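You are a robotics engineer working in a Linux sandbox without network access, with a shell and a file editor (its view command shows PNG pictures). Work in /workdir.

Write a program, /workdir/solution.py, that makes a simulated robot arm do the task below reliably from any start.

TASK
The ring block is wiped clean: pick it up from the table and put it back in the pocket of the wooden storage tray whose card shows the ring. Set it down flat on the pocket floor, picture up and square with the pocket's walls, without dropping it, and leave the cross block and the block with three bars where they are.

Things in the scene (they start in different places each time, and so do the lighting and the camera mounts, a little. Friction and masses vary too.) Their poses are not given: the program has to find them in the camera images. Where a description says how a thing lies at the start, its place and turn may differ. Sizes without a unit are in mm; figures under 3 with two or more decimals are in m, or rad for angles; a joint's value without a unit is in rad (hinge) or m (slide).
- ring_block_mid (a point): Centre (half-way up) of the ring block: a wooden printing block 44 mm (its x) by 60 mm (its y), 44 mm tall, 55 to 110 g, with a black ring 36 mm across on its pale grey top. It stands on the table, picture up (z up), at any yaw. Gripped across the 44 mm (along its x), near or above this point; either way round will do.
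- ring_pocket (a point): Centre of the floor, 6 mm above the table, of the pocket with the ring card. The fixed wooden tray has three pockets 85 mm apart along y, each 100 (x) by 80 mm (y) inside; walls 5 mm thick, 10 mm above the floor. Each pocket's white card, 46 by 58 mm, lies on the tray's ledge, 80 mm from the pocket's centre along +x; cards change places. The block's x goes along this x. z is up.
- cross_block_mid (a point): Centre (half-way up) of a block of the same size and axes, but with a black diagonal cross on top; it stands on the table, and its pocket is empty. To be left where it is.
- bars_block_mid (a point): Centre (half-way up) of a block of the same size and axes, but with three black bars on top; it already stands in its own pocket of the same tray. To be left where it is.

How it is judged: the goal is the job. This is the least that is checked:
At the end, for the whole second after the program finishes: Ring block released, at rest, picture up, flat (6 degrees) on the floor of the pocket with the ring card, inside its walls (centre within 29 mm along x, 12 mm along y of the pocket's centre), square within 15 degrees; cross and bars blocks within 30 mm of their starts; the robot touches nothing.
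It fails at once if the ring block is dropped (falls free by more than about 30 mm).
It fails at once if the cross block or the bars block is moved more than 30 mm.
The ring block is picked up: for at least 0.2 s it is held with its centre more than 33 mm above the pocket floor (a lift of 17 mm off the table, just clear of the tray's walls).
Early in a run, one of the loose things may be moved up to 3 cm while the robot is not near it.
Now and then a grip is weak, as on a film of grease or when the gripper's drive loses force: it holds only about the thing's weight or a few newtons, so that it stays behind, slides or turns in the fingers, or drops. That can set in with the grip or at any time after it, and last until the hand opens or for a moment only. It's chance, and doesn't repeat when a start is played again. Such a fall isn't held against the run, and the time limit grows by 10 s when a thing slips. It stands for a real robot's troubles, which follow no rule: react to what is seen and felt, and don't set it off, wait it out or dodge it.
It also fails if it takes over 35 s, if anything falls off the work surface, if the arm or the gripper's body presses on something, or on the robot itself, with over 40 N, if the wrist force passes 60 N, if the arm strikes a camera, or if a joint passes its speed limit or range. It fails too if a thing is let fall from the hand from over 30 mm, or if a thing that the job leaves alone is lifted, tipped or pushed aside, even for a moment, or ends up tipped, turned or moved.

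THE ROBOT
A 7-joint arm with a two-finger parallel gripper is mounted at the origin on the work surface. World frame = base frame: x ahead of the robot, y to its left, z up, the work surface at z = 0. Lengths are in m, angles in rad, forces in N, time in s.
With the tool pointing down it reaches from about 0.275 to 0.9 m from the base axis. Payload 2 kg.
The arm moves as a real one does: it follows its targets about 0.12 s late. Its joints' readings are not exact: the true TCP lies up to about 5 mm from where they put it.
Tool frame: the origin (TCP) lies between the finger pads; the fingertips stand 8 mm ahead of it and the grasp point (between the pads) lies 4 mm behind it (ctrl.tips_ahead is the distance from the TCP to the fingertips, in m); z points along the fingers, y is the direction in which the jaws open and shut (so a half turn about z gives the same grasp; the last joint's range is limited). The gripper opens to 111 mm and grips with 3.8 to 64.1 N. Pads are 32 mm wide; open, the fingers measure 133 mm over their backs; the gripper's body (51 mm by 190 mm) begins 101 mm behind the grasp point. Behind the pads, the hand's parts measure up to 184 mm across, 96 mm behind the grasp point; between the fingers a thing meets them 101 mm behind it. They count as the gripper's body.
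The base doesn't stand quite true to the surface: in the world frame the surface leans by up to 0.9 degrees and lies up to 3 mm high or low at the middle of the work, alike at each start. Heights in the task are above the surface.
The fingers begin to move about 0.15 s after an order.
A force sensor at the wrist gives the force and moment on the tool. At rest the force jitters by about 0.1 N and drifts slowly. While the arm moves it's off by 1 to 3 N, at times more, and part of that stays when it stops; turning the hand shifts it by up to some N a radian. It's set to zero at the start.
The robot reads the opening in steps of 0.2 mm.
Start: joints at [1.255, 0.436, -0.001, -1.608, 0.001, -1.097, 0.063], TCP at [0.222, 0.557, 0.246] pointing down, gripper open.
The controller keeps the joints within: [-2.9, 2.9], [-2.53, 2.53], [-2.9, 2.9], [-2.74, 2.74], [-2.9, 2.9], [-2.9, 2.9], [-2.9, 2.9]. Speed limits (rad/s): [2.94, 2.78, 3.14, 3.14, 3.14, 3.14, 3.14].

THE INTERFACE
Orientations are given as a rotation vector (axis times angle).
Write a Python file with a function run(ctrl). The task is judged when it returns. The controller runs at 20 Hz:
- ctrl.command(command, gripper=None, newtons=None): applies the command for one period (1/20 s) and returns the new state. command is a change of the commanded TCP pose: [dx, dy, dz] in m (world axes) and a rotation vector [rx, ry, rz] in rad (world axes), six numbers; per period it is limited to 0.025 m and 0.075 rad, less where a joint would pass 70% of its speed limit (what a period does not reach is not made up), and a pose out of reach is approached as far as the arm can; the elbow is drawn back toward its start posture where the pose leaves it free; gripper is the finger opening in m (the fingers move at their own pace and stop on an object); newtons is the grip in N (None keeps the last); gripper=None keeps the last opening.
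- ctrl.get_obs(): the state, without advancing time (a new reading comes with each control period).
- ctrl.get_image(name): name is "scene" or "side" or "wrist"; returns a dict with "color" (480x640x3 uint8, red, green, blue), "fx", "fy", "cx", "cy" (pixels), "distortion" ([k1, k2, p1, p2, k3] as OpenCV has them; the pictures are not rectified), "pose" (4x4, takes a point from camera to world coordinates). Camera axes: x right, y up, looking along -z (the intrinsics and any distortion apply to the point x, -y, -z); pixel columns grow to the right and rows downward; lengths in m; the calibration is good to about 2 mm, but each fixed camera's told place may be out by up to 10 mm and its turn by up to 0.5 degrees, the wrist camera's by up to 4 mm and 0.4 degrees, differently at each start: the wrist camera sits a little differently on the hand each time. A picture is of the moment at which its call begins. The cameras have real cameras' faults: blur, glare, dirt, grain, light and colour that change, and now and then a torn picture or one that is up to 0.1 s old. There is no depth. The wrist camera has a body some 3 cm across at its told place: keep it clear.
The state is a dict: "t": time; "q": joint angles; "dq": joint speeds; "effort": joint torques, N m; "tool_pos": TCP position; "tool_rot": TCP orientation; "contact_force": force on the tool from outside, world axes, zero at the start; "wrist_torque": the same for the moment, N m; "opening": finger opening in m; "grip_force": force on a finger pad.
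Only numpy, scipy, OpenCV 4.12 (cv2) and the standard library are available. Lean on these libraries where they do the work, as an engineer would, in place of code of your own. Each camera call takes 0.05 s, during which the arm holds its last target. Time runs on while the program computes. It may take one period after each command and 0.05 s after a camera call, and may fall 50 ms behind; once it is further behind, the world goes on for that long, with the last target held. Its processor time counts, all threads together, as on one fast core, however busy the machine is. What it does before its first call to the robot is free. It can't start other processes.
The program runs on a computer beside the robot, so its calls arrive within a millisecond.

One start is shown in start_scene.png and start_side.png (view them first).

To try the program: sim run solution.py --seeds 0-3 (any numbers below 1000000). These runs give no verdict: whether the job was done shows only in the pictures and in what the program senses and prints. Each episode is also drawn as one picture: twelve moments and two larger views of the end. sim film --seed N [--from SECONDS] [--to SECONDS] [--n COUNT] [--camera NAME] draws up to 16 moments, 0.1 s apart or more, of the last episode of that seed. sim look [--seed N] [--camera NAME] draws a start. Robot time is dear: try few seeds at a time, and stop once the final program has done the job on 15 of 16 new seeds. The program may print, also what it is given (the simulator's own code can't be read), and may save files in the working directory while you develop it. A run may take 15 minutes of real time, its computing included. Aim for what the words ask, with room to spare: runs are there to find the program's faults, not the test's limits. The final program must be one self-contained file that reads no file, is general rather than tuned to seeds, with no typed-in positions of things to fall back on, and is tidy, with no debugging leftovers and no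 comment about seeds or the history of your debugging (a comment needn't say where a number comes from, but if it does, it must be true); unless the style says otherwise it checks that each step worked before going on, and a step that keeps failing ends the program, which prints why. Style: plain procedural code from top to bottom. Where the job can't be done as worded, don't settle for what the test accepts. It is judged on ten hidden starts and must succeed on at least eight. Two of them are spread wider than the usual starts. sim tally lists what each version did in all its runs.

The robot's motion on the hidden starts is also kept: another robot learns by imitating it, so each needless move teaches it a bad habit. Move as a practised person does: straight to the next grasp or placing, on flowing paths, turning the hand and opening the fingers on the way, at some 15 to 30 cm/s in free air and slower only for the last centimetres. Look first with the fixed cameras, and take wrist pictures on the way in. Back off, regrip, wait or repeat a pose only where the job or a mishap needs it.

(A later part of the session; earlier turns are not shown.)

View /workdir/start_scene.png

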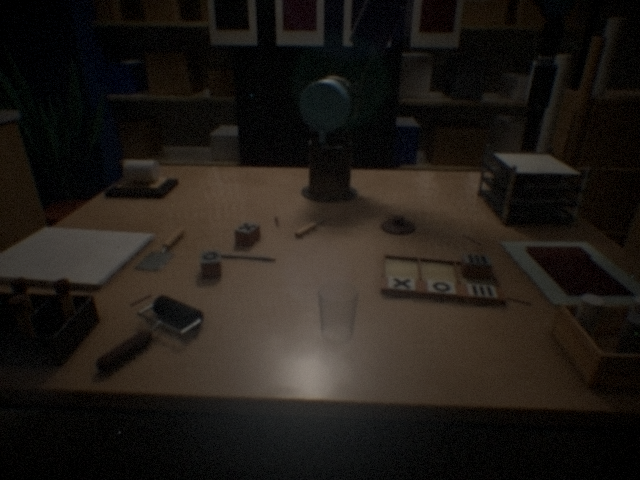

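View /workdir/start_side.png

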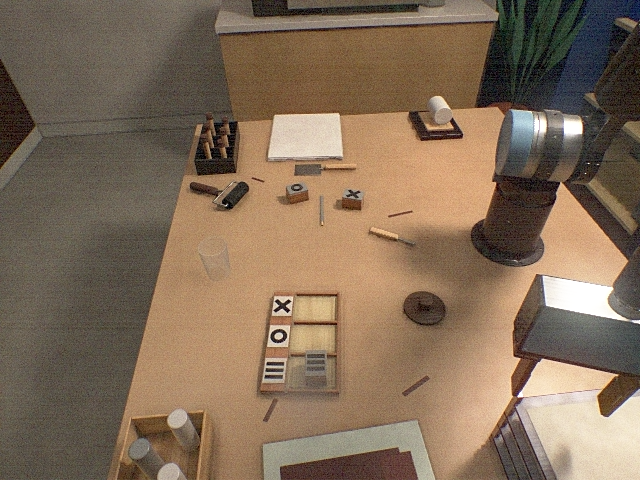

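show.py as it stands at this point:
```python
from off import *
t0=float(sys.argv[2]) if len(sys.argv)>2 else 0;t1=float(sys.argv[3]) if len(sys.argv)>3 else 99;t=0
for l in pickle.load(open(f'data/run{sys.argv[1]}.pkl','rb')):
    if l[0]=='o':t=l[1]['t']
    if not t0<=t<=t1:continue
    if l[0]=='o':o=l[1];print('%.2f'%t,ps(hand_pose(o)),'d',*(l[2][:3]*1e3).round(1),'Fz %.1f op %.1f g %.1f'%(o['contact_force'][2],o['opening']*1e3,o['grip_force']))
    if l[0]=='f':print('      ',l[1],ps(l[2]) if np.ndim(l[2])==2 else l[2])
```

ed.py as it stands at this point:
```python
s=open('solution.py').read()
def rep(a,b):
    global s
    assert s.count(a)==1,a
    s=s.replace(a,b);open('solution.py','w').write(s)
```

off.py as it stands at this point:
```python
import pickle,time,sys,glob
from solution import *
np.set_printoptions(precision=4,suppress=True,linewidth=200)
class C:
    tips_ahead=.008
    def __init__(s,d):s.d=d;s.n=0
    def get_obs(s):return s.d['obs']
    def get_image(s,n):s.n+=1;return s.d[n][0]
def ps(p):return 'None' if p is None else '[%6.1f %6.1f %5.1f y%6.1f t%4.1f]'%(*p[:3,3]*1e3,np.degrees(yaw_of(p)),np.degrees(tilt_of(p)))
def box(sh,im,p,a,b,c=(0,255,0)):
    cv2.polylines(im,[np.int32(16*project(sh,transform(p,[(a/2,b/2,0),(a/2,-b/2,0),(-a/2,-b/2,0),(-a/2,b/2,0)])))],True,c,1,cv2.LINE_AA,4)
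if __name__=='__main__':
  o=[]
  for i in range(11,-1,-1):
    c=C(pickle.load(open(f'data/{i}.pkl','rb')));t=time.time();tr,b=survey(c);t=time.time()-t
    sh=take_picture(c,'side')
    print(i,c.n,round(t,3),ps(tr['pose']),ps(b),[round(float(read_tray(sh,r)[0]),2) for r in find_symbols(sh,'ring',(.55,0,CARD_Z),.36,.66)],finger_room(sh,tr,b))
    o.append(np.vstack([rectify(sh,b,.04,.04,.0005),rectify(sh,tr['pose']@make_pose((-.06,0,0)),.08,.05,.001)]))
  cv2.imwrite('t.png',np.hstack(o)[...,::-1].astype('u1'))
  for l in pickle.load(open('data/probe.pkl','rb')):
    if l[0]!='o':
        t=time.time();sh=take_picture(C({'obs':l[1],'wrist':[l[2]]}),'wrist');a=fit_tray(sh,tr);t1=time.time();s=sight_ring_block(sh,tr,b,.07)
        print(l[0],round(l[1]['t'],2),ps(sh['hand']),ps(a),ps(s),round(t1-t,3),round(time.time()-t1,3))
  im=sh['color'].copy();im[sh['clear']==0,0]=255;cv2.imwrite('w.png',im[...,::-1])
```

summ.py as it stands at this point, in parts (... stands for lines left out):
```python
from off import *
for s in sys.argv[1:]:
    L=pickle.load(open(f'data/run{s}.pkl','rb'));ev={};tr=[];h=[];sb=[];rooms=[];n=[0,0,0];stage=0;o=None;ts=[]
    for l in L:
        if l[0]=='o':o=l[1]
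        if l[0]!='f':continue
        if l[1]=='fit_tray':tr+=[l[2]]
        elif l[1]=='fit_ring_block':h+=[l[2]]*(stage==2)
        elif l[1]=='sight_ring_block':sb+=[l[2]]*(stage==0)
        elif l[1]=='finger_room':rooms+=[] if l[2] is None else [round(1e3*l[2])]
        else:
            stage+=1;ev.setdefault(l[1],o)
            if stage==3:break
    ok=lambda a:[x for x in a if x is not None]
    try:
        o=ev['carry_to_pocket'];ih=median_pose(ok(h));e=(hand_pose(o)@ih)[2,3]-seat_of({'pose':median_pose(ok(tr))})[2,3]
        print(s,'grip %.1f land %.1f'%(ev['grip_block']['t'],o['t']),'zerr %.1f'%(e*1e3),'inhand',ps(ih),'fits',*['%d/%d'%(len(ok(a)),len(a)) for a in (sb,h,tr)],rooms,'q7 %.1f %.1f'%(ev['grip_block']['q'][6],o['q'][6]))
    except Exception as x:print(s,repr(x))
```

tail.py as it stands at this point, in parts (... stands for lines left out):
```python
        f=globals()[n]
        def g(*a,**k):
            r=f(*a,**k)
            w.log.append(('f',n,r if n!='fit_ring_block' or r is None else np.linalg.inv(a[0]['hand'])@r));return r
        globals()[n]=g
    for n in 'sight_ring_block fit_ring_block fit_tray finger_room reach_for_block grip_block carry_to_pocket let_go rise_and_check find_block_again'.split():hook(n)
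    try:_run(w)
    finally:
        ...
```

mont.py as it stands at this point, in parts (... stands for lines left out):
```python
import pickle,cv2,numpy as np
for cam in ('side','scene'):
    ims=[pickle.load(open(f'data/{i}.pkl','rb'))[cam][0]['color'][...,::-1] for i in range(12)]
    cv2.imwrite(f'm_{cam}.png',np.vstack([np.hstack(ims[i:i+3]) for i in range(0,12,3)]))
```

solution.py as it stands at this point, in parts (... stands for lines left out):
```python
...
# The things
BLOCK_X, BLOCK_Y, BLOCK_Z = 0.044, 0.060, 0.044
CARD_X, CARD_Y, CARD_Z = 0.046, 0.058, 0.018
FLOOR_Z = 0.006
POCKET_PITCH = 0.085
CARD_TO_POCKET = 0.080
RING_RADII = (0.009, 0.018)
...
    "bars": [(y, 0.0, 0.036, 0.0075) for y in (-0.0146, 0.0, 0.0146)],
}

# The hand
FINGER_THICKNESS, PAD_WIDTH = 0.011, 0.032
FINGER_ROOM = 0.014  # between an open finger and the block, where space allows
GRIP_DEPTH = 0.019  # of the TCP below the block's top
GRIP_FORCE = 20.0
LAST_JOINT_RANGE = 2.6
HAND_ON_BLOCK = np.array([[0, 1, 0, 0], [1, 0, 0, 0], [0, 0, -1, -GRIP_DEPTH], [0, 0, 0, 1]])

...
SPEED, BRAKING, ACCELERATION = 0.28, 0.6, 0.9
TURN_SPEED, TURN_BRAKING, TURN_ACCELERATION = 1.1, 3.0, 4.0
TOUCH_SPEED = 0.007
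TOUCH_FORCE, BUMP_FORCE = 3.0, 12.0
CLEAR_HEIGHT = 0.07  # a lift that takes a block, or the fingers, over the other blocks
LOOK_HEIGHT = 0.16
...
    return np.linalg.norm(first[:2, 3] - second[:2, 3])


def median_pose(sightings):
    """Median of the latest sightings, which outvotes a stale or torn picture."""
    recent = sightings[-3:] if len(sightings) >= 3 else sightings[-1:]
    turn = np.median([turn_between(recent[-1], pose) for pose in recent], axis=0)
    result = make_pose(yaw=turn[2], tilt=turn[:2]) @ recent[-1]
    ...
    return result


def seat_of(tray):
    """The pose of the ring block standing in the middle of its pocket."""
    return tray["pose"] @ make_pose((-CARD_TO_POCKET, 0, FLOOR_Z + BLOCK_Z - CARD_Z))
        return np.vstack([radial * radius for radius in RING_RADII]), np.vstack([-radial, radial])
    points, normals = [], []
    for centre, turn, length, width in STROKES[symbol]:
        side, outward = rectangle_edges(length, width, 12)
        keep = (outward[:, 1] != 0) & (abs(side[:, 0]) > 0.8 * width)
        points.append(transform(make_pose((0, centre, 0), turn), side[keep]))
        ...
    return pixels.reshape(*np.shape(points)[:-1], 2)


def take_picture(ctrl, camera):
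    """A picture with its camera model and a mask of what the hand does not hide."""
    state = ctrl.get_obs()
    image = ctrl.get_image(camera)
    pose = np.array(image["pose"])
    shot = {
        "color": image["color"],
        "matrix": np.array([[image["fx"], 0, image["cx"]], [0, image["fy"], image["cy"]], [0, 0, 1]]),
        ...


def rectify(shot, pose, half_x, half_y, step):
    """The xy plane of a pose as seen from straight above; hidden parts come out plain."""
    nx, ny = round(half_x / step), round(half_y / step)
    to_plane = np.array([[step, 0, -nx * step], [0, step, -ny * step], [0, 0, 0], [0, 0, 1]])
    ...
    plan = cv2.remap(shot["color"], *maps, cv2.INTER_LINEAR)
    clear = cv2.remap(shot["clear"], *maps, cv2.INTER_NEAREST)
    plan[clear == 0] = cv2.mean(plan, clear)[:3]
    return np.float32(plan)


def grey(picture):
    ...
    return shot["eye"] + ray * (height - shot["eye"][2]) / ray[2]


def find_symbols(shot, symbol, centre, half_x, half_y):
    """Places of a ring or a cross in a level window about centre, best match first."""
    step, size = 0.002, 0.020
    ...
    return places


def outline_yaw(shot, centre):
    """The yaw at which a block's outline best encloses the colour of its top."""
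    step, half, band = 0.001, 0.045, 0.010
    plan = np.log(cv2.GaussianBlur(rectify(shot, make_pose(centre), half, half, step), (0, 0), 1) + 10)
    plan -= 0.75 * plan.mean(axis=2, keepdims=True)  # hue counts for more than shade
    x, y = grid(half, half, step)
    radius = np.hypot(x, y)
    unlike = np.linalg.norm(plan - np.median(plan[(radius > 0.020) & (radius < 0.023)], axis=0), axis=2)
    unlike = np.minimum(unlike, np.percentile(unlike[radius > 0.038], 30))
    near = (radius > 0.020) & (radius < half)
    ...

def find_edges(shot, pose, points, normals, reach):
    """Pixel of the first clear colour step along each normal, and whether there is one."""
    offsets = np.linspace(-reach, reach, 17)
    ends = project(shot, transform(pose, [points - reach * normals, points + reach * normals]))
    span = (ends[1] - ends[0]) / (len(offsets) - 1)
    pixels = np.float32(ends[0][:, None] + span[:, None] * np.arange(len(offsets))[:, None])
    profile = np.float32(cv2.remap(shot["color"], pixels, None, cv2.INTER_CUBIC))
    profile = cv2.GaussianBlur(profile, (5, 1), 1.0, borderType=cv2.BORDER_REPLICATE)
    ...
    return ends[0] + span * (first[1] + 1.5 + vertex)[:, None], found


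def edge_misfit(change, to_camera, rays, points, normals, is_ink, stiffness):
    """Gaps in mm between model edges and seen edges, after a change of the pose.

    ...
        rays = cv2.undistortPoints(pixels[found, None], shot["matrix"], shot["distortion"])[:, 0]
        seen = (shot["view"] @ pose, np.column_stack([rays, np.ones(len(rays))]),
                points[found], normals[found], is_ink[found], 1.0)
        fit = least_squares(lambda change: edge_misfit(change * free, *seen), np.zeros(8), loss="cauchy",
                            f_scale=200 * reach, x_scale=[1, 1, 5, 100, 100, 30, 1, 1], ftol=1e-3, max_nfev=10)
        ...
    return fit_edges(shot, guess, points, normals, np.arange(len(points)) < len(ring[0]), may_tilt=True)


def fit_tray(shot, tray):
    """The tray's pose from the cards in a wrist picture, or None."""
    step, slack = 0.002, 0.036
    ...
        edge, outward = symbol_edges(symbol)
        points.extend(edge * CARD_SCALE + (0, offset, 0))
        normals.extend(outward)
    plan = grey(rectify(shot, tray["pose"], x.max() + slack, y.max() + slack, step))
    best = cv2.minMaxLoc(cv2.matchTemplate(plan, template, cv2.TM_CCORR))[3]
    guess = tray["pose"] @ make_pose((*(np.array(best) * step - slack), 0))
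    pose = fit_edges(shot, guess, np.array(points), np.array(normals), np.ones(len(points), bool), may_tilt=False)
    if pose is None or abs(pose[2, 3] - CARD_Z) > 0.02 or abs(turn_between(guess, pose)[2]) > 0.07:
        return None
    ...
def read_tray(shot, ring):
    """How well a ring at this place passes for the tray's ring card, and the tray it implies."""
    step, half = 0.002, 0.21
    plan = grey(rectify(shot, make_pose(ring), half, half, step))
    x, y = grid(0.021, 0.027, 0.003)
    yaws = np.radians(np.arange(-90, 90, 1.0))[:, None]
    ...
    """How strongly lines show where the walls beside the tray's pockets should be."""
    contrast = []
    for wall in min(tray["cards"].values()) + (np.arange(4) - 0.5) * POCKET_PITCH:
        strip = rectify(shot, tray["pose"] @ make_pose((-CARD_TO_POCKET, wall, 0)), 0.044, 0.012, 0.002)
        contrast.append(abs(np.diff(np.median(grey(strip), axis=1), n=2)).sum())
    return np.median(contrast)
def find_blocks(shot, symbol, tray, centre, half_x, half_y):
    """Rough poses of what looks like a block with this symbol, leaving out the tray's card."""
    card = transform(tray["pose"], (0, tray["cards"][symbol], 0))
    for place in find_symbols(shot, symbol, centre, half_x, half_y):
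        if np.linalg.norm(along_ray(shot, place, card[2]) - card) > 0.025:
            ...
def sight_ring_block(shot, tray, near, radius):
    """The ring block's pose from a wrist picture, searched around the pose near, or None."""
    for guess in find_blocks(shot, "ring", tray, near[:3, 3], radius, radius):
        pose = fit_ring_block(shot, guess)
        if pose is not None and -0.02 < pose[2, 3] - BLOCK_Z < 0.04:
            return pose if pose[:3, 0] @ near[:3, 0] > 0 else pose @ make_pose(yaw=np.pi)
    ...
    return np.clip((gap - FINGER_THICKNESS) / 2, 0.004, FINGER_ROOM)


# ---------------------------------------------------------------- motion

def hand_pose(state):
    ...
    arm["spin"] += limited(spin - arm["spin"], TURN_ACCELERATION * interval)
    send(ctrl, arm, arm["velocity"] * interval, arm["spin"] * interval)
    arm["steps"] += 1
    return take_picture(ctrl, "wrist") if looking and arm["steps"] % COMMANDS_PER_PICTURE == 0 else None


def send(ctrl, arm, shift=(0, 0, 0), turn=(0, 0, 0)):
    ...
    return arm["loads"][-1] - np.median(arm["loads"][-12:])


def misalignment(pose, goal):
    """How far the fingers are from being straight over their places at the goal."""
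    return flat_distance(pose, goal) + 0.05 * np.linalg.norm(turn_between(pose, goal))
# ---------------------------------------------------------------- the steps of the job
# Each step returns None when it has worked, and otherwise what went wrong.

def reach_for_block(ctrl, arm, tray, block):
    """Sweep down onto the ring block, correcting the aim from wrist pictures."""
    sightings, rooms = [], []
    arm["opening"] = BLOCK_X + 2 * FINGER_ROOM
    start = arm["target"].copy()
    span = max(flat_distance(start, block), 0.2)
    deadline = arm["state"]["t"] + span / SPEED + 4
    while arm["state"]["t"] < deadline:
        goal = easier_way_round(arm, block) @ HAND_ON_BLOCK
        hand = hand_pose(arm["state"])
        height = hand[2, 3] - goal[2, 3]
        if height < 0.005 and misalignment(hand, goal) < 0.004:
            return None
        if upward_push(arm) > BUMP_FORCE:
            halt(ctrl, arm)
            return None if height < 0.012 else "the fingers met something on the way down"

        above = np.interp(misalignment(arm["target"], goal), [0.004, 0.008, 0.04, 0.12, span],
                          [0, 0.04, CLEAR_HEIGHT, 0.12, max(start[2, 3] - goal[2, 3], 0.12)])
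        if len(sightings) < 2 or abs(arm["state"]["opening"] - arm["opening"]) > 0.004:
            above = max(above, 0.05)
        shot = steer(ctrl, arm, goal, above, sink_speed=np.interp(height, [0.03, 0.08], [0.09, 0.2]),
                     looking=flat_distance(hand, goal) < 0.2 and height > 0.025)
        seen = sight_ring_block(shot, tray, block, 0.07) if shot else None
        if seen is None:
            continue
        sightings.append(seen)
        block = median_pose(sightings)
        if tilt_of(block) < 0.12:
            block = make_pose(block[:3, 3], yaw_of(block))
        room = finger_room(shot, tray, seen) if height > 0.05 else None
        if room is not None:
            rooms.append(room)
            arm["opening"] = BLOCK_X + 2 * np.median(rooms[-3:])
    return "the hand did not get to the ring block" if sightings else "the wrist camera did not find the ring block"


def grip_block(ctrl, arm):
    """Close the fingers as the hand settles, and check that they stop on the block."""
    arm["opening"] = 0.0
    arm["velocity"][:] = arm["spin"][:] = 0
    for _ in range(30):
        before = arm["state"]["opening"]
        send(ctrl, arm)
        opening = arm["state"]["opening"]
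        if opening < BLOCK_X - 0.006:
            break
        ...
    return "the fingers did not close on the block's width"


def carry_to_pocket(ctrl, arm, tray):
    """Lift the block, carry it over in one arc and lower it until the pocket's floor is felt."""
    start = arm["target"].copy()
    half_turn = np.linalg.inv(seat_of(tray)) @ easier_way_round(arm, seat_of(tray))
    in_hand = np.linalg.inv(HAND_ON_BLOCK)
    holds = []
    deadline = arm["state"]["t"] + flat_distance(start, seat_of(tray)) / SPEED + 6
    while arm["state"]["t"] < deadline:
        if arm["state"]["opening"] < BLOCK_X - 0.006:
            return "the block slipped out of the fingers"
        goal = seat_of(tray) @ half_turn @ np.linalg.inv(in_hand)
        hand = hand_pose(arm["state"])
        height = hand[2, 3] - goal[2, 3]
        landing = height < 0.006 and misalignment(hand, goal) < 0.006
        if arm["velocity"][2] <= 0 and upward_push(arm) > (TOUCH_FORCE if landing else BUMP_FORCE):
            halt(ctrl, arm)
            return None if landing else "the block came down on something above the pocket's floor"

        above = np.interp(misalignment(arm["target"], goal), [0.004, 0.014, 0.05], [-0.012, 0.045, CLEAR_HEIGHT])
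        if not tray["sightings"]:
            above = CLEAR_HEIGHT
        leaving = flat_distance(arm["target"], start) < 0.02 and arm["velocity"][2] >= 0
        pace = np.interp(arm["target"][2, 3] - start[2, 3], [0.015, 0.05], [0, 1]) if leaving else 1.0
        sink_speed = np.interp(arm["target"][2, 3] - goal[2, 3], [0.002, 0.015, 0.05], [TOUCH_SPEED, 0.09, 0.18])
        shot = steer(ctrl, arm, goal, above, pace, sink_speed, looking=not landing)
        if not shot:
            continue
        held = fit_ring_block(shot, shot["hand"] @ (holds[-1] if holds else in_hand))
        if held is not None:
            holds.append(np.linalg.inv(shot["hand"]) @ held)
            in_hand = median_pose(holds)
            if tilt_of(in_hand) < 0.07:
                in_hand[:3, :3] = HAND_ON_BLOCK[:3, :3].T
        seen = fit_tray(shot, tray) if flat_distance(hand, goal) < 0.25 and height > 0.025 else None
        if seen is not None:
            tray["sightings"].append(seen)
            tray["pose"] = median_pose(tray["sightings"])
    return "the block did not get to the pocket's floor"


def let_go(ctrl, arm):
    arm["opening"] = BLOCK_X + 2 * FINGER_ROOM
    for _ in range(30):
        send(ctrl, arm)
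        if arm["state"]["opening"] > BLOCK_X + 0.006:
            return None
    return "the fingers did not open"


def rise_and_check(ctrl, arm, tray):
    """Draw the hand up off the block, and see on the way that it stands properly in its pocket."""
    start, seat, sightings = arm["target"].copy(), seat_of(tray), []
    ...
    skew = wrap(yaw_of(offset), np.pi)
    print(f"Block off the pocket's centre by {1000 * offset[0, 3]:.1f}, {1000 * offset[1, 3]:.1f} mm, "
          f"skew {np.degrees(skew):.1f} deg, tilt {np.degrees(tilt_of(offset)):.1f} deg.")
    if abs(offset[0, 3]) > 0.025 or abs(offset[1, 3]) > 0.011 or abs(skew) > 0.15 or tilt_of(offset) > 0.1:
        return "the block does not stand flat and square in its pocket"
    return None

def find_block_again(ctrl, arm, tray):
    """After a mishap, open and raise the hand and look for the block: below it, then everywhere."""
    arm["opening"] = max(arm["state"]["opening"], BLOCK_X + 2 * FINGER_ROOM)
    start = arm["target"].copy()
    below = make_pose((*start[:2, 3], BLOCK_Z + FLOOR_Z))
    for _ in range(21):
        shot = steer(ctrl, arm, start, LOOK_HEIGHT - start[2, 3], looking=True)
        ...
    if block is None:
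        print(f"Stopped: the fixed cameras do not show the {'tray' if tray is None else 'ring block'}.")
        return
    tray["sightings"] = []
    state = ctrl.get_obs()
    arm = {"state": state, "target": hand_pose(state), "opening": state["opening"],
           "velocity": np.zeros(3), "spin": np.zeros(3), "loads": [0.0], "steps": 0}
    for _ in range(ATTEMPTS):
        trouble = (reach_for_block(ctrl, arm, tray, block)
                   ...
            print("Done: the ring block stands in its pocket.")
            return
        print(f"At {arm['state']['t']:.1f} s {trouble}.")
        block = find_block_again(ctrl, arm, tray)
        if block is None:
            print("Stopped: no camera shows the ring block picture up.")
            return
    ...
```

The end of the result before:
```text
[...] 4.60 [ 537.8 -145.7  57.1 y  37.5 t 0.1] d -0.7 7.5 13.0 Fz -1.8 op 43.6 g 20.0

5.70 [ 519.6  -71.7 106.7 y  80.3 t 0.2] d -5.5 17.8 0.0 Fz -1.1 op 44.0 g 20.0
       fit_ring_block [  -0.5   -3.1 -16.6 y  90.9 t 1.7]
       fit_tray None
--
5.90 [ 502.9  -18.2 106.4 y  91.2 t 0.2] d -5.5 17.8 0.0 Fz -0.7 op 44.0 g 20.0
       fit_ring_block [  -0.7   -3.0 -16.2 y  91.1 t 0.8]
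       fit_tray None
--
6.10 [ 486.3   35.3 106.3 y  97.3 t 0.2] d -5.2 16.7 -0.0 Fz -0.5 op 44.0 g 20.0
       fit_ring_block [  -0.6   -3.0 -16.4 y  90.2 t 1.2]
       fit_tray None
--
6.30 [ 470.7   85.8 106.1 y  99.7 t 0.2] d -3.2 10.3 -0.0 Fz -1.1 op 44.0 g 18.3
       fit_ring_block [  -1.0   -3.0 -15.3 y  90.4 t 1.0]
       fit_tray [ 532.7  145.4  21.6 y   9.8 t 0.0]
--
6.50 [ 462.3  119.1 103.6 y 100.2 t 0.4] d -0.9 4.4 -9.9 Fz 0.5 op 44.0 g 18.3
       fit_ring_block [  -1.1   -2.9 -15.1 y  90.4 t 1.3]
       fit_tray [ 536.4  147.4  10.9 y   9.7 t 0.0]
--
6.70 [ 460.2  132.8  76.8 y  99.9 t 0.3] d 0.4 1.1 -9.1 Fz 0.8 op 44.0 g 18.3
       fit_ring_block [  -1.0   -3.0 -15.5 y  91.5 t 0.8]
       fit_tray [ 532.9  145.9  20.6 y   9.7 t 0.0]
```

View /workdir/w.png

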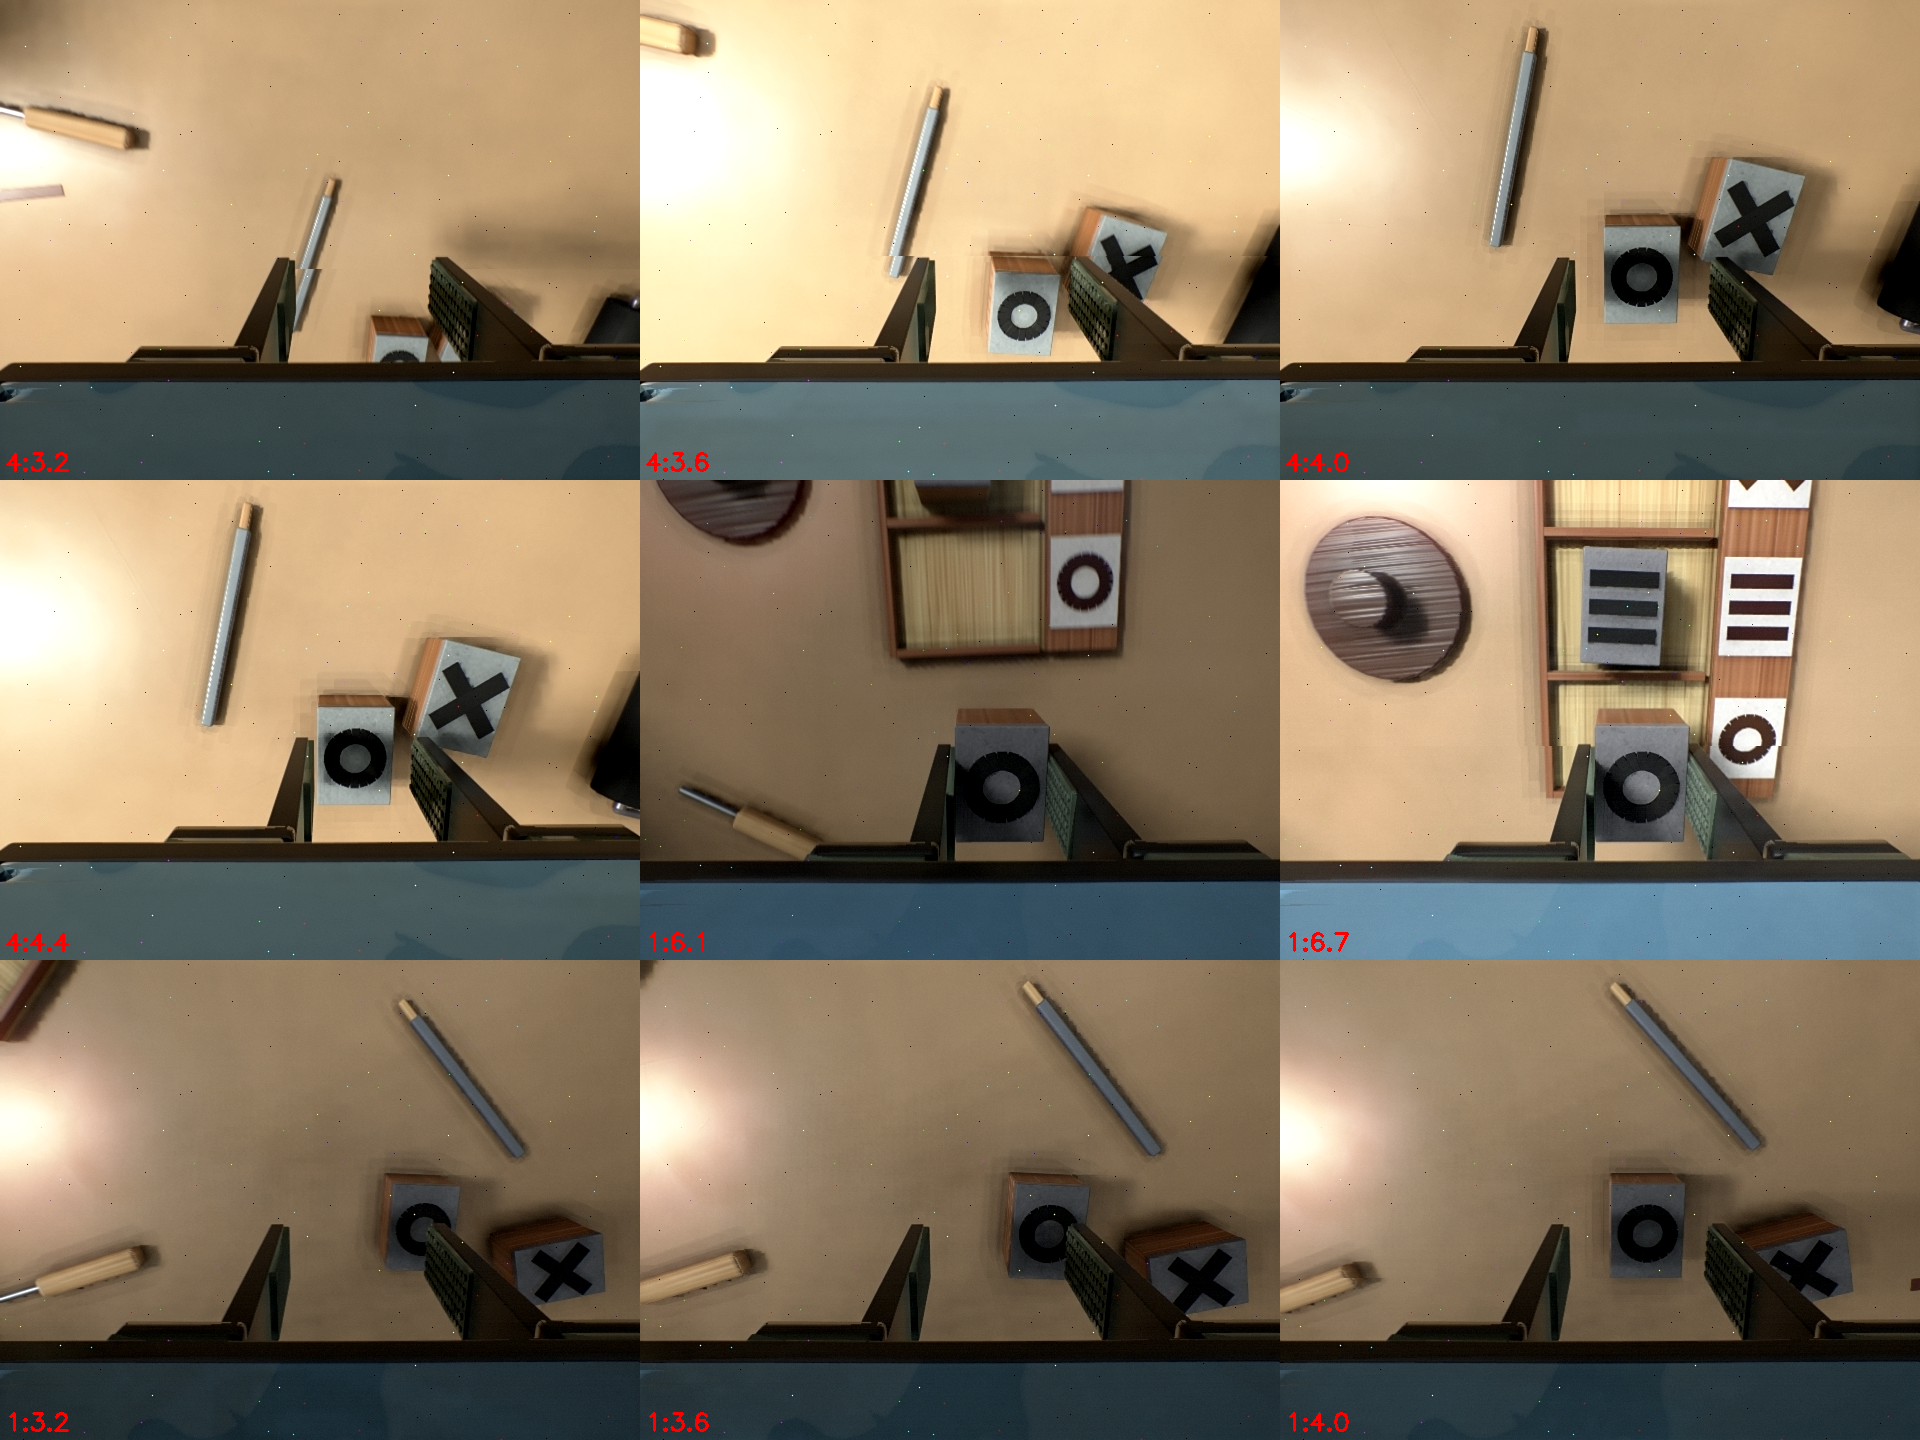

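```bash
cd /workdir; python3 show.py 1 7.2 9.3 | awk 'NR%3==0'; python3 - <<'E'
from ed import rep
import ed
def swap(name,nxt,new):
    s=ed.s;rep(s[s.index('def '+name+'('):s.index(nxt)],new+'\n\n')
rep('''def median_pose(sightings):
    """Median of the latest sightings, which outvotes a stale or torn picture."""
    recent = sightings[-3:] if''','''def median_pose(sightings, count=3):
    """Median of the latest sightings, which outvotes a stale or torn picture."""
    recent = sightings[-count:] if''')
rep('def take_picture(ctrl, camera):','def take_picture(ctrl, camera, mount_error=0.0):')
rep('''    pose = np.array(image["pose"])
''','''    pose = make_pose(hand_pose(state)[:3, 1] * mount_error) @ image["pose"]
''')
rep('''as seen from straight above; hidden parts come out plain."""''','''as seen from straight above, and a mask of its visible part."""''')
rep("    return np.float32(plan)\n","    return np.float32(plan), np.float32(clear)\n")
swap('find_symbols','def outline_yaw','''def match_visible(plan, clear, templates):
    """Best normalised correlation with any of the templates, over the visible pixels only."""
    def total(picture, weights):
        return cv2.matchTemplate(picture, weights, cv2.TM_CCORR)

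    plan = (plan - plan.mean()) * clear
    window = np.ones_like(templates[0])
    count = np.maximum(total(clear, window), 1)
    mean = total(plan, window) / count
    spread = np.maximum(total(plan ** 2, window) - count * mean ** 2, 4 * count)
    scores = []
    for template in templates:
        weight = total(clear, template)
        template_spread = np.maximum(total(clear, template ** 2) - weight ** 2 / count, 1)
        scores.append((total(plan, template) - mean * weight) / np.sqrt(spread * template_spread))
    return np.max(scores, axis=0) * np.interp(count / window.size, [0.5, 0.55, 1], [0, 0.9, 1])


def find_symbols(shot, symbol, centre, half_x, half_y):
    """Places of a symbol in a level window about centre, best match first."""
    step, size = 0.002, 0.020
    plan, clear = rectify(shot, make_pose(centre), half_x + size, half_y + size, step)
    yaws = np.radians(np.arange(0, SYMMETRY_DEGREES[symbol], 10))
    score = match_visible(grey(plan), clear, [symbol_picture(symbol, *grid(size, size, step), yaw) for yaw in yaws])
    places = []
    while len(places) < 4:
        _, best, _, (column, row) = cv2.minMaxLoc(score)
        if best < LEAST_MATCH[symbol]:
            break
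        places.append(centre + step * np.array([column - score.shape[1] // 2, row - score.shape[0] // 2, 0]))
        cv2.circle(score, (column, row), 15, -1, -1)
    return places
''')
rep('''
# The hand
''','''SYMMETRY_DEGREES = {"ring": 1, "cross": 90, "bars": 180}
LEAST_MATCH = {"ring": 0.62, "cross": 0.7, "bars": 0.75}

# The hand
''')
rep('''    plan = np.log(cv2.GaussianBlur(rectify(shot, make_pose(centre), half, half, step), (0, 0), 1) + 10)
''','''    plan, clear = rectify(shot, make_pose(centre), half, half, step)
    plan = np.log(cv2.GaussianBlur(plan, (0, 0), 1) + 10)
''')
rep("    radius = np.hypot(x, y)\n","    radius = np.hypot(x, y) * clear  # zero where hidden, which leaves those pixels out\n")
rep("offsets = np.linspace(-reach, reach, 17)","samples = max(17, round(reach / 0.00025))")
rep("(len(offsets) - 1)","(samples - 1)");rep("np.arange(len(offsets))","np.arange(samples)")
swap('edge_misfit','def fit_tray','''def sight_lines(shot, pixels):
    """Directions, in camera coordinates, in which the pixels look."""
    rays = cv2.undistortPoints(pixels[:, None], shot["matrix"], shot["distortion"])[:, 0]
    return np.column_stack([rays, np.ones(len(rays))])


def measure_mount_error(ctrl):
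    """How far the wrist camera sits from its told place along the jaws, from where it sees the fingers' backs."""
    width = ctrl.get_obs()["opening"] + 2 * FINGER_THICKNESS
    for _ in range(3):
        shot = take_picture(ctrl, "wrist")
        rays, found = [], True
        for side in (-1, 1):
            back = np.array([(PAD_WIDTH / 2, side * width / 2, z) for z in np.linspace(-0.04, -0.01, 21)])
            pixels, seen = find_edges(shot, shot["hand"], back, np.array([0, -side, 0]), 0.011)
            rays.append(sight_lines(shot, pixels))
            found = found & seen
        middles = (rays[0] + rays[1]) / 2 * width / np.linalg.norm(rays[1] - rays[0], axis=1)[:, None]
        errors = -transform(np.linalg.inv(shot["view"] @ shot["hand"]), middles)[:, 1]
        if np.mean(found & (abs(errors - np.median(errors)) < 0.0005)) > 0.6:
            return np.median(errors)
    return 0.0


def edge_misfit(change, to_camera, rays, points, normals, groups):
    """Gaps in mm between model edges and seen edges, after a change of the pose.

    The change holds shift, tilt, yaw, and how far glare or shade has moved each group of edges.
    """
    to_model = np.linalg.inv(to_camera @ make_pose(change[:3], change[5], change[3:5]))
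    eye, sight = to_model[:3, 3], rays @ to_model[:3, :3].T
    hits = eye - sight * eye[2] / sight[:, 2:]
    gaps = np.sum((hits - points) * normals, axis=1) - change[6:][groups]
    return np.concatenate([1000 * gaps, change[3:6], 300 * change[6:]])


def fit_edges(shot, pose, points, normals, groups, may_tilt):
    """Refine the pose of a flat pattern from its edges; None if the picture does not bear it out.

    Group 0 holds the edges of the ink.
    """
    free = np.array([1, 1, 1, may_tilt, may_tilt, 1] + [1] * (groups.max() + 1))
    scale = [1, 1, 5, 100, 100, 30] + [1] * (groups.max() + 1)
    for reach in (0.004, 0.0025):
        pixels, found = find_edges(shot, pose, points, normals, reach)
        if found.sum() < 40:
            return None
        seen = (shot["view"] @ pose, sight_lines(shot, pixels[found]), points[found], normals[found], groups[found])
        fit = least_squares(lambda change: edge_misfit(change * free, *seen), np.zeros(len(free)), loss="cauchy",
                            f_scale=200 * reach, x_scale=scale, ftol=1e-3, max_nfev=10)
        change = fit.x * free
        pose = pose @ make_pose(change[:3], change[5], change[3:5])
    close, ink = abs(fit.fun[:found.sum()]) < 0.8, groups[found] == 0
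    if close[ink].sum() < max(30, 0.8 * ink.sum()) or close[~ink].sum() < 0.5 * (~ink).sum():
        return None
    return pose


def fit_block(shot, symbol, guess):
    ink, outline = symbol_edges(symbol), rectangle_edges(BLOCK_X - 2 * TOP_INSET, BLOCK_Y - 2 * TOP_INSET, 14)
    groups = np.repeat(range(5), [len(ink[0])] + [14] * 4)
    points, normals = np.vstack([ink[0], outline[0]]), np.vstack([ink[1], outline[1]])
    return fit_edges(shot, guess, points, normals, groups, may_tilt=symbol == "ring")
''')
rep("FLOOR_Z = 0.006\n","TOP_INSET = 0.0005  # of a block's grey top from its sides\nFLOOR_Z = 0.006\n")
rep("rectangle_edges(length, width, 12)","rectangle_edges(length, width, 20)")
rep("y.max() + slack, step))","y.max() + slack, step)[0])")
rep("np.ones(len(points), bool), may","np.zeros(len(points), int), may")
rep("make_pose(ring), half, half, step))","make_pose(ring), half, half, step)[0])")
rep("0.044, 0.012, 0.002)","0.044, 0.012, 0.002)[0]")
rep("pose = fit_ring_block(shot, guess)",'pose = fit_block(shot, "ring", guess)')
rep("held = fit_ring_block(shot, ",'held = fit_block(shot, "ring", ')
swap('finger_room','# ---------------------------------------------------------------- motion','''def refine_tray(shot, tray):
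    """Add what a wrist picture shows of the cards to the tray's pose."""
    seen = fit_tray(shot, tray)
    if seen is not None:
        tray["sightings"].append(seen)
        tray["pose"] = median_pose(tray["sightings"], 5)
        tray["pose"][2, 3] = np.median([pose[2, 3] for pose in tray["sightings"]])


def finger_rooms(shot, tray, block):
    """For each of the grip places, the room either side of a finger between this block and the next.

    None if no other block is seen near it.
    """
    x, y = grid(BLOCK_X / 2, BLOCK_Y / 2, 0.002)
    top, others = np.column_stack([x.ravel(), y.ravel(), np.zeros(x.size)]), []
    by_tray = flat_distance(block, seat_of(tray)) < 3 * POCKET_PITCH
    for symbol in ("cross", "bars") if by_tray else ("cross",):
        for guess in find_blocks(shot, symbol, tray, block[:3, 3], 0.1, 0.1):
            if BLOCK_X < flat_distance(guess, block) < 0.1:
                pose = fit_block(shot, symbol, guess)
                others.append(transform(np.linalg.inv(block) @ (guess if pose is None else pose), top))
                break
    if not others:
        return None
    across, along, _ = np.vstack(others).T
    gaps = np.array([abs(across[abs(along - place) < PAD_WIDTH / 2 + 0.007]).min(initial=1) for place in GRIP_PLACES])
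    return np.minimum((gaps - BLOCK_X / 2 - FINGER_THICKNESS) / 2, FINGER_ROOM)
''')
rep("GRIP_FORCE = 20.0\n","GRIP_PLACES = np.linspace(-0.018, 0.018, 13)  # along the block; off its middle only to clear a neighbour\nGRIP_FORCE = 20.0\n")
rep('''    return take_picture(ctrl, "wrist") if looking and arm["steps"] % COMMANDS_PER_PICTURE == 0 else None
''','''    if looking and arm["steps"] % COMMANDS_PER_PICTURE == 0:
        return take_picture(ctrl, "wrist", arm["mount_error"])
    return None
''')
rep('''def seat_of(''','''def levelled(block):
    """A block's pose without a tilt so slight that it is an error of measurement."""
    return make_pose(block[:3, 3], yaw_of(block)) if tilt_of(block) < LEAST_TILT else block


def seat_of(''')
rep('''"bars": 0.75}
''','''"bars": 0.75}
LEAST_TILT = 0.12  # a block propped on a wall of the tray leans more than this
''')
swap('reach_for_block','def grip_block','''def reach_for_block(ctrl, arm, tray, block):
    """Sweep down onto the ring block, correcting the aim from wrist pictures."""
    sightings, rooms, room, place = [], [], FINGER_ROOM, 0.0
    start = arm["target"].copy()
    span = max(flat_distance(start, block), 0.2)
    due = arm["state"]["t"] + span / SPEED + 1.5
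    while arm["state"]["t"] < due + (5 if sightings else 0):
        arm["opening"] = arm["spread"] = BLOCK_X + 2 * room
        goal = easier_way_round(arm, block @ make_pose((0, place, 0.02 * tilt_of(block)))) @ HAND_ON_BLOCK
        hand = hand_pose(arm["state"])
        height = hand[2, 3] - goal[2, 3]
        if height < 0.005 and misalignment(hand, goal) < 0.004 and len(sightings) >= 2:
            arm["in_hand"] = np.linalg.inv(goal) @ easier_way_round(arm, block)
            return None
        if arm["velocity"][2] < 0 and upward_push(arm) > BUMP_FORCE:
            halt(ctrl, arm)
            return "the fingers met something on the way down"

        goal[:2, 3] += block[:2, 2] / block[2, 2] * np.clip(height - 0.005, 0, 0.03)  # in along a leaning block
        above = np.interp(misalignment(arm["target"], goal), [0.004, 0.008, 0.04, 0.12, span],
                          [0, 0.04, CLEAR_HEIGHT + 0.01, 0.13, max(start[2, 3] - goal[2, 3], 0.13)])
        if len(sightings) < 2 or abs(arm["state"]["opening"] - arm["opening"]) > 0.004:
            above = max(above, 0.04 if sightings else CLEAR_HEIGHT + 0.01)
        entry_speed = 0.02 if tilt_of(block) > LEAST_TILT else 0.09
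        if height > 0.02:
            entry_speed = min(entry_speed, np.interp(room, [0.004, 0.009], [0.012, 0.09]))
        by_block, by_tray = flat_distance(hand, goal) < 0.2, flat_distance(hand, tray["pose"]) < 0.3
        sink_speed = np.interp(arm["target"][2, 3] - goal[2, 3], [0.035, 0.07], [entry_speed, 0.2])
        shot = steer(ctrl, arm, goal, above, sink_speed=sink_speed, looking=(by_block or by_tray) and height > 0.03)
        if shot and not by_block:
            refine_tray(shot, tray)
        seen = sight_ring_block(shot, tray, block, 0.07) if shot and by_block else None
        if seen is None:
            continue
        sightings.append(seen)
        block = levelled(median_pose(sightings))
        block[2, 3] = median_pose(sightings, 5)[2, 3]
        beside = finger_rooms(shot, tray, levelled(seen)) if height > 0.045 or not rooms else None
        if beside is not None:
            rooms.append(beside)
            beside = np.median(rooms[-3:], axis=0)
            best = np.argmax(np.minimum(beside, 0.009) - 0.05 * abs(GRIP_PLACES))
            room, place = max(beside[best], 0.003), GRIP_PLACES[best]
    return "the hand did not get to the ring block" if sightings else "the wrist camera did not find the ring block"
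''')
swap('carry_to_pocket','def rise_and_check','''def carry_to_pocket(ctrl, arm, tray):
    """Lift the block, carry it over in one arc and lower it until the pocket's floor is felt."""
    start = arm["target"].copy()
    half_turn = np.linalg.inv(seat_of(tray)) @ easier_way_round(arm, seat_of(tray))
    in_hand, holds, risen = arm["in_hand"], [], 0.0
    deadline = arm["state"]["t"] + flat_distance(start, seat_of(tray)) / SPEED + 7
    while arm["state"]["t"] < deadline:
        if arm["state"]["opening"] < BLOCK_X - 0.006:
            return "the block slipped out of the fingers"
        goal = seat_of(tray) @ half_turn @ np.linalg.inv(in_hand)
        hand = hand_pose(arm["state"])
        height = hand[2, 3] - goal[2, 3]
        risen = max(risen, arm["target"][2, 3] - start[2, 3])
        landing = risen > 0.03 and height < 0.006 and misalignment(hand, goal) < 0.006
        pushed = arm["velocity"][2] < 0 and upward_push(arm) > (TOUCH_FORCE if landing else BUMP_FORCE)
        if pushed or (landing and height < -0.004):  # in a weak grip the block yields without a push
            halt(ctrl, arm)
            return None if landing else "the block came down on something above the pocket's floor"

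        above = np.interp(misalignment(arm["target"], goal), [0.004, 0.014, 0.05], [-0.012, 0.045, CLEAR_HEIGHT])
        if risen <= 0.03:
            above = CLEAR_HEIGHT
        if not tray["sightings"]:
            above = LOOK_HEIGHT
        pace = np.interp(risen, [0.02, 0.05], [0, 1])
        sink_speed = np.interp(arm["target"][2, 3] - goal[2, 3], [0.002, 0.015, 0.05], [TOUCH_SPEED, 0.09, 0.18])
        shot = steer(ctrl, arm, goal, above, pace, sink_speed, looking=not landing)
        if not shot:
            continue
        held = sight_held_block(shot, holds[-1] if holds else in_hand)
        if held is not None:
            holds.append(held)
            in_hand = median_pose(holds)
            if tilt_of(in_hand) < 0.08:
                in_hand[:3, :3] = HAND_ON_BLOCK[:3, :3].T
        if flat_distance(hand, goal) < 0.25 and height > 0.025:
            refine_tray(shot, tray)
    return "the block did not get to the pocket's floor"


def let_go(ctrl, arm):
    """Open the fingers as far as they were open for the grip."""
    arm["opening"] = arm["spread"]
    for _ in range(30):
        send(ctrl, arm)
        if arm["state"]["opening"] > BLOCK_X + 0.004:
            return None
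    return "the fingers did not open"
''')
rep('''def refine_tray(''','''def sight_held_block(shot, last):
    """The block's pose in the hand, where it was last seen or where it has slid to since; or None."""
    guess = shot["hand"] @ last
    pose = fit_block(shot, "ring", guess)
    if pose is None:
        for place in find_symbols(shot, "ring", guess[:3, 3], 0.024, 0.024)[:1]:
            guess[:3, 3] = place
            pose = fit_block(shot, "ring", guess)
    return None if pose is None else np.linalg.inv(shot["hand"]) @ pose


def refine_tray(''')
rep("tilt_of(offset) > 0.1:","tilt_of(offset) > LEAST_TILT:")
rep('''    arm["opening"] = max(arm["state"]["opening"], BLOCK_X + 2 * FINGER_ROOM)
    start = arm["target"].copy()
''','''    if holding(arm):
        let_go(ctrl, arm)
    arm["opening"] = arm["spread"]
    start = make_pose(arm["velocity"] * np.linalg.norm(arm["velocity"]) / (2 * ACCELERATION)) @ arm["target"]
''')
rep('''def misalignment(''','''def holding(arm):
    return arm["opening"] < BLOCK_X - 0.006 < arm["state"]["opening"]


def misalignment(''')
rep('''"opening": state["opening"],
''','''"opening": state["opening"], "mount_error": mount_error,
''')
rep('''    tray["sightings"] = []
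''','''    tray["sightings"] = []
    mount_error = measure_mount_error(ctrl)
''')
rep('''        block = find_block_again(ctrl, arm, tray)
''','''        if holding(arm) and arm["state"]["tool_pos"][2] > seat_of(tray)[2, 3] + 0.005:
            print("Stopped: the block is too high to let go of.")
            return
        block = find_block_again(ctrl, arm, tray)
''')
rep("TOUCH_FORCE, BUMP_FORCE = 3.0, 12.0","TOUCH_FORCE, BUMP_FORCE = 2.5, 8.0")
E
sed -i "s/r if n!='fit_ring_block' or r is None else np.linalg.inv(a\[0\]\['hand'\])@r/r/; s/fit_ring_block/sight_held_block/; s/finger_room /finger_rooms /" tail.py
sed -i "s/fit_ring_block/sight_held_block/; s/'finger_room'/'finger_rooms'/; s/round(1e3\*l\[2\])/(round(1e3*l[2][6]),round(1e3*l[2].max()))/" summ.py
cat > off2.py <<'E'
from off import *
for i in range(12):
    c=C(pickle.load(open(f'data/{i}.pkl','rb')));t=time.time();tr,b=survey(c);print(i,c.n,round(time.time()-t,2),ps(tr['pose']),ps(b))
for s in range(6):
    L=pickle.load(open(f'data/run{s}.pkl','rb'));tr,b=survey(C({'obs':L[0][1],'side':[L[0][2]]}))
    W=[C({'obs':l[1],'wrist':[l[2]]}) for l in L if l[0]=='wrist']
    print(s,'mount',[round(1e3*float(measure_mount_error(c)),1) for c in W[:6]])
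    for c in W:
        if c.d['obs']['opening']<.05:continue
        t=time.time();sh=take_picture(c,'wrist');p=sight_ring_block(sh,tr,b if c.d['obs']['t']<6 else seat_of(tr),.07);r=None if p is None else finger_rooms(sh,tr,levelled(p))
        print('  %.2f'%c.d['obs']['t'],ps(p),None if r is None else (r*1e3).round(),round(time.time()-t,3))
for i in (0,1):print(measure_mount_error(C(pickle.load(open(f'data/{i}.pkl','rb')))))
E
OMP_NUM_THREADS=1 python3 off2.py
```

```text
7.30 [ 457.0  134.0  39.8 y  99.7 t 0.1] d -0.0 -0.0 -0.4 Fz -0.8 op 44.0 g 18.3
7.45 [ 457.0  134.2  38.0 y  99.7 t 0.1] d -0.0 -0.0 -0.4 Fz -0.5 op 44.0 g 18.3
7.60 [ 457.0  134.3  36.7 y  99.7 t 0.1] d -0.0 -0.0 -0.4 Fz -0.5 op 44.0 g 18.3
7.75 [ 457.0  134.2  35.7 y  99.7 t 0.1] d -0.0 -0.0 -0.4 Fz 2.1 op 44.0 g 18.3
7.90 [ 457.0  134.3  34.7 y  99.7 t 0.1] d -0.0 -0.0 -0.4 Fz 1.8 op 44.0 g 18.3
8.05 [ 457.0  134.3  33.5 y  99.7 t 0.1] d -0.0 -0.0 -0.4 Fz 1.8 op 44.0 g 18.3
8.20 [ 457.0  134.3  32.5 y  99.7 t 0.1] d -0.0 -0.0 -0.4 Fz 1.8 op 44.0 g 18.3
8.35 [ 457.0  134.3  31.4 y  99.7 t 0.1] d -0.0 -0.0 -0.4 Fz 1.9 op 44.0 g 18.3
8.50 [ 457.0  134.3  30.4 y  99.7 t 0.1] d -0.0 -0.0 -0.4 Fz 1.9 op 44.0 g 18.3
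8.65 [ 457.0  134.3  29.3 y  99.7 t 0.1] d -0.0 -0.0 -0.4 Fz 1.7 op 44.0 g 18.3
8.80 [ 456.9  134.3  28.2 y  99.7 t 0.1] d -0.0 -0.0 -0.4 Fz 1.6 op 44.0 g 18.3
8.95 [ 457.0  134.3  27.2 y  99.7 t 0.1] d -0.0 -0.0 -0.4 Fz 1.8 op 44.0 g 18.3
9.10 [ 456.9  134.3  26.2 y  99.7 t 0.1] d -0.0 -0.0 -0.1 Fz 1.7 op 44.0 g 18.3
       carry_to_pocket None
0 1 0.11 [ 542.0  120.0  18.0 y -11.0 t 0.0] [ 506.0 -190.0  44.0 y  82.0 t 0.0]
1 1 0.1 [ 530.0  148.0  18.0 y  10.0 t 0.0] [ 532.0 -176.0  44.0 y -38.0 t 0.0]
2 1 0.1 [ 584.0  204.0  18.0 y -10.0 t 0.0] [ 538.0 -134.0  44.0 y -54.0 t 0.0]
3 1 0.13 [ 666.0  206.0  18.0 y   2.0 t 0.0] [ 404.0 -366.0  44.0 y -30.0 t 0.0]
4 1 0.1 [ 760.0  140.0  18.0 y  -9.0 t 0.0] [ 592.0 -228.0  44.0 y   6.0 t 0.0]
5 1 0.1 [ 590.0  196.0  18.0 y  -5.0 t 0.0] [ 678.0 -236.0  44.0 y  22.0 t 0.0]
6 1 0.1 [ 550.0  192.0  18.0 y  -7.0 t 0.0] [ 382.0 -210.0  44.0 y  10.0 t 0.0]
7 1 0.09 [ 688.0  300.0  18.0 y  -6.0 t 0.0] [ 572.0 -294.0  44.0 y  50.0 t 0.0]
8 1 0.09 [ 668.0  128.0  18.0 y   2.0 t 0.0] [ 606.0 -304.0  44.0 y -74.0 t 0.0]
9 1 0.09 [ 700.0   78.0  18.0 y   7.0 t 0.0] [ 566.0 -126.0  44.0 y  86.0 t 0.0]
10 1 0.12 [ 668.0  -66.0  18.0 y   1.0 t 0.0] [ 376.0 -250.0  44.0 y   6.0 t 0.0]
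11 1 0.09 [ 626.0  108.0  18.0 y -11.0 t 0.0] [ 384.0 -370.0  44.0 y -54.0 t 0.0]
0 mount [0.0, 0.0, 0.0, 0.0, 0.0, 0.0]
  2.60 [ 507.1 -207.5  43.7 y  84.8 t 2.3] None 0.023
  2.80 [ 507.4 -207.5  44.5 y  84.8 t 0.8] None 0.02
  3.00 [ 510.2 -224.5  44.7 y  85.0 t 0.8] None 0.021
  3.20 [ 510.1 -224.9  43.8 y  86.2 t 1.0] None 0.019
  3.40 [ 510.3 -224.8  44.5 y  85.7 t 1.1] None 0.021
  3.60 [ 510.3 -224.8  44.4 y  85.8 t 1.2] None 0.02
  3.80 [ 510.3 -224.9  44.3 y  84.9 t 0.7] None 0.019
  7.45 [ 470.4  124.7  51.7 y -12.7 t 1.2] [14. 14. 14. 14. 14. 14. 14. 14. 14. 14. 14. 14. 14.] 0.043
  7.65 [ 470.4  124.6  51.6 y -12.5 t 0.7] [14. 14. 14. 14. 14. 14. 14. 14. 14. 14. 14. 14. 14.] 0.042
  7.85 [ 470.3  124.7  52.0 y -12.2 t 0.8] [ -9. -11. -13. -13. -13. -13. -13. -13. -13. -13. -13. -13. -13.] 0.043
  8.05 [ 470.3  124.5  51.8 y -12.8 t 1.9] [14. 14. 14. 14. 14. 14. 14. 14. 14. 14. 14. 14. 14.] 0.04
1 mount [0.0, 0.0, 0.0, 0.0, 0.0, 0.0]
  2.60 None None 0.001
  2.80 None None 0.001
  3.00 None None 0.001
  3.20 [ 555.7 -194.1  42.5 y -40.4 t 0.7] None 0.024
  3.40 [ 555.8 -193.1  44.3 y -41.6 t 3.1] None 0.024
  3.60 [ 555.9 -192.8  45.2 y -41.6 t 2.3] [14. 14. 14. 14. 14. 14. 14. 14. 14. 14. 14. 14. 14.] 0.035
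  3.80 [ 555.8 -193.5  43.1 y -40.6 t 0.8] None 0.026
  4.00 [ 555.8 -193.7  42.1 y -40.2 t 1.2] None 0.022
  4.20 [ 555.9 -193.3  42.8 y -40.1 t 0.7] None 0.021
  9.45 [ 455.1  132.9  51.9 y   9.9 t 0.1] [14. 14. 14. 14. 14. 14. 14. 14. 14. 14. 14. 14. 14.] 0.043
  9.65 [ 455.3  132.5  51.1 y   9.8 t 0.4] [14. 14. 14. 14. 14. 14. 14. 14. 14. 14. 14. 14. 14.] 0.042
  9.85 [ 455.3  132.6  52.0 y  10.0 t 0.5] [-7. -7. -7. -7. -7. -7. -7. -7. -7. -7. -7. -7. -7.] 0.037
  10.05 [ 455.4  132.5  51.8 y  10.1 t 1.5] [-7. -7. -7. -7. -7. -7. -7. -7. -7. -7. -7. -7. -6.] 0.04
2 mount [0.0, 0.0, 0.0, 0.0, 0.0, 0.0]
  2.45 [ 541.1 -157.6  41.1 y -52.8 t 0.4] None 0.021
  2.65 [ 537.3 -150.8  38.9 y -53.2 t 4.0] None 0.023
  2.85 [ 537.4 -148.5  41.9 y -52.7 t 1.6] None 0.023
  3.05 [ 537.7 -148.1  42.1 y -52.7 t 0.8] None 0.021
  3.25 [ 539.7 -149.0  38.0 y -52.8 t 0.8] None 0.021
  3.45 [ 537.7 -147.4  42.5 y -52.9 t 1.6] None 0.021
  4.45 [ 537.3 -147.7  42.5 y -53.0 t 1.0] None 0.021
  7.55 [ 496.8  201.9  52.0 y -11.0 t 1.5] None 0.024
  7.75 [ 497.1  201.8  52.0 y -11.0 t 1.7] None 0.027
  7.95 [ 497.3  201.6  51.8 y -11.2 t 1.2] [-4. -5. -6. -6. -7. -8. -9. -9. -9. -9. -9. -9. -9.] 0.042
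3 mount [0.0, 0.0, 0.0, 0.0, 0.0, 0.0]
  3.10 None None 0.002
  3.30 None None 0.002
  3.50 None None 0.001
  3.70 [ 425.8 -371.8  44.0 y -35.5 t 1.7] None 0.028
  3.90 [ 426.0 -371.6  44.1 y -35.4 t 0.4] None 0.025
  4.10 [ 426.2 -371.4  44.0 y -35.3 t 0.8] None 0.024
  4.30 [ 426.2 -371.4  43.7 y -35.2 t 0.5] None 0.023
  8.90 [ 589.1  205.3  52.6 y   1.1 t 0.4] [ 2.  1.  1. -0. -1. -2. -3. -4. -5. -6. -6. -7. -7.] 0.047
  9.10 [ 589.2  204.9  51.7 y   0.9 t 0.7] None 0.034
  9.30 [ 589.2  205.0  52.2 y   0.7 t 4.4] [-8. -7. -7. -7. -7. -7. -6. -6. -6. -6. -6. -6. -5.] 0.049
4 mount [0.0, 0.0, 0.0, 0.0, 0.0, 0.0]
  2.80 None None 0.002
  3.00 None None 0.001
  3.20 None None 0.001
  3.40 [ 608.3 -253.0  39.6 y   1.8 t 0.7] None 0.022
  3.60 [ 610.6 -256.7  38.2 y   1.6 t 0.9] [14.  3.  3.  3.  3.  3.  3.  3.  3.  3.  3.  3.  3.] 0.037
  3.80 [ 608.5 -252.8  39.0 y   2.1 t 0.9] [11.  5.  1.  1.  1.  1.  1.  1.  1.  1.  1.  1.  1.] 0.037
  4.00 [ 608.5 -252.9  38.5 y   2.6 t 0.9] [11.  5.  1.  1.  1.  1.  1.  1.  1.  1.  1.  1.  1.] 0.039
  4.20 [ 608.7 -253.3  37.3 y   2.3 t 2.3] [13.  7.  0.  0.  0.  0.  0.  0.  0.  0.  0.  0.  0.] 0.038
  4.40 [ 608.6 -252.9  38.5 y   2.1 t 0.5] [11.  6.  1.  1.  1.  1.  1.  1.  1.  1.  1.  1.  1.] 0.041
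5 mount [0.0, 0.0, 0.0, 0.0, 0.0, 0.0]
  3.05 None None 0.001
  3.25 [ 677.9 -247.5  37.4 y  21.5 t 2.9] None 0.022
  3.45 [ 680.3 -251.6  35.9 y  21.9 t 0.2] None 0.022
  3.65 [ 677.6 -246.1  39.9 y  22.1 t 1.5] None 0.021
  3.85 [ 677.7 -245.8  40.4 y  22.7 t 2.1] None 0.022
  4.05 [ 677.7 -245.7  40.3 y  21.5 t 1.2] None 0.02
  8.40 [ 514.1  203.2  51.6 y  -5.9 t 0.2] [14. 14. 14. 14. 14. 14. -8. -8. -8. -8. -9. -9. -9.] 0.051
  8.60 [ 515.3  203.6  49.9 y  -5.9 t 0.1] [ 14.  14.  14.  14.  13.   9.   6.   2.  -2.  -5.  -9. -11. -11.] 0.057
  8.80 [ 515.4  203.4  49.3 y  -6.0 t 0.9] [ 14.  14.  14.  13.  10.   8.   5.   2.  -0.  -3.  -5.  -8. -11.] 0.063
0.0
0.0
```

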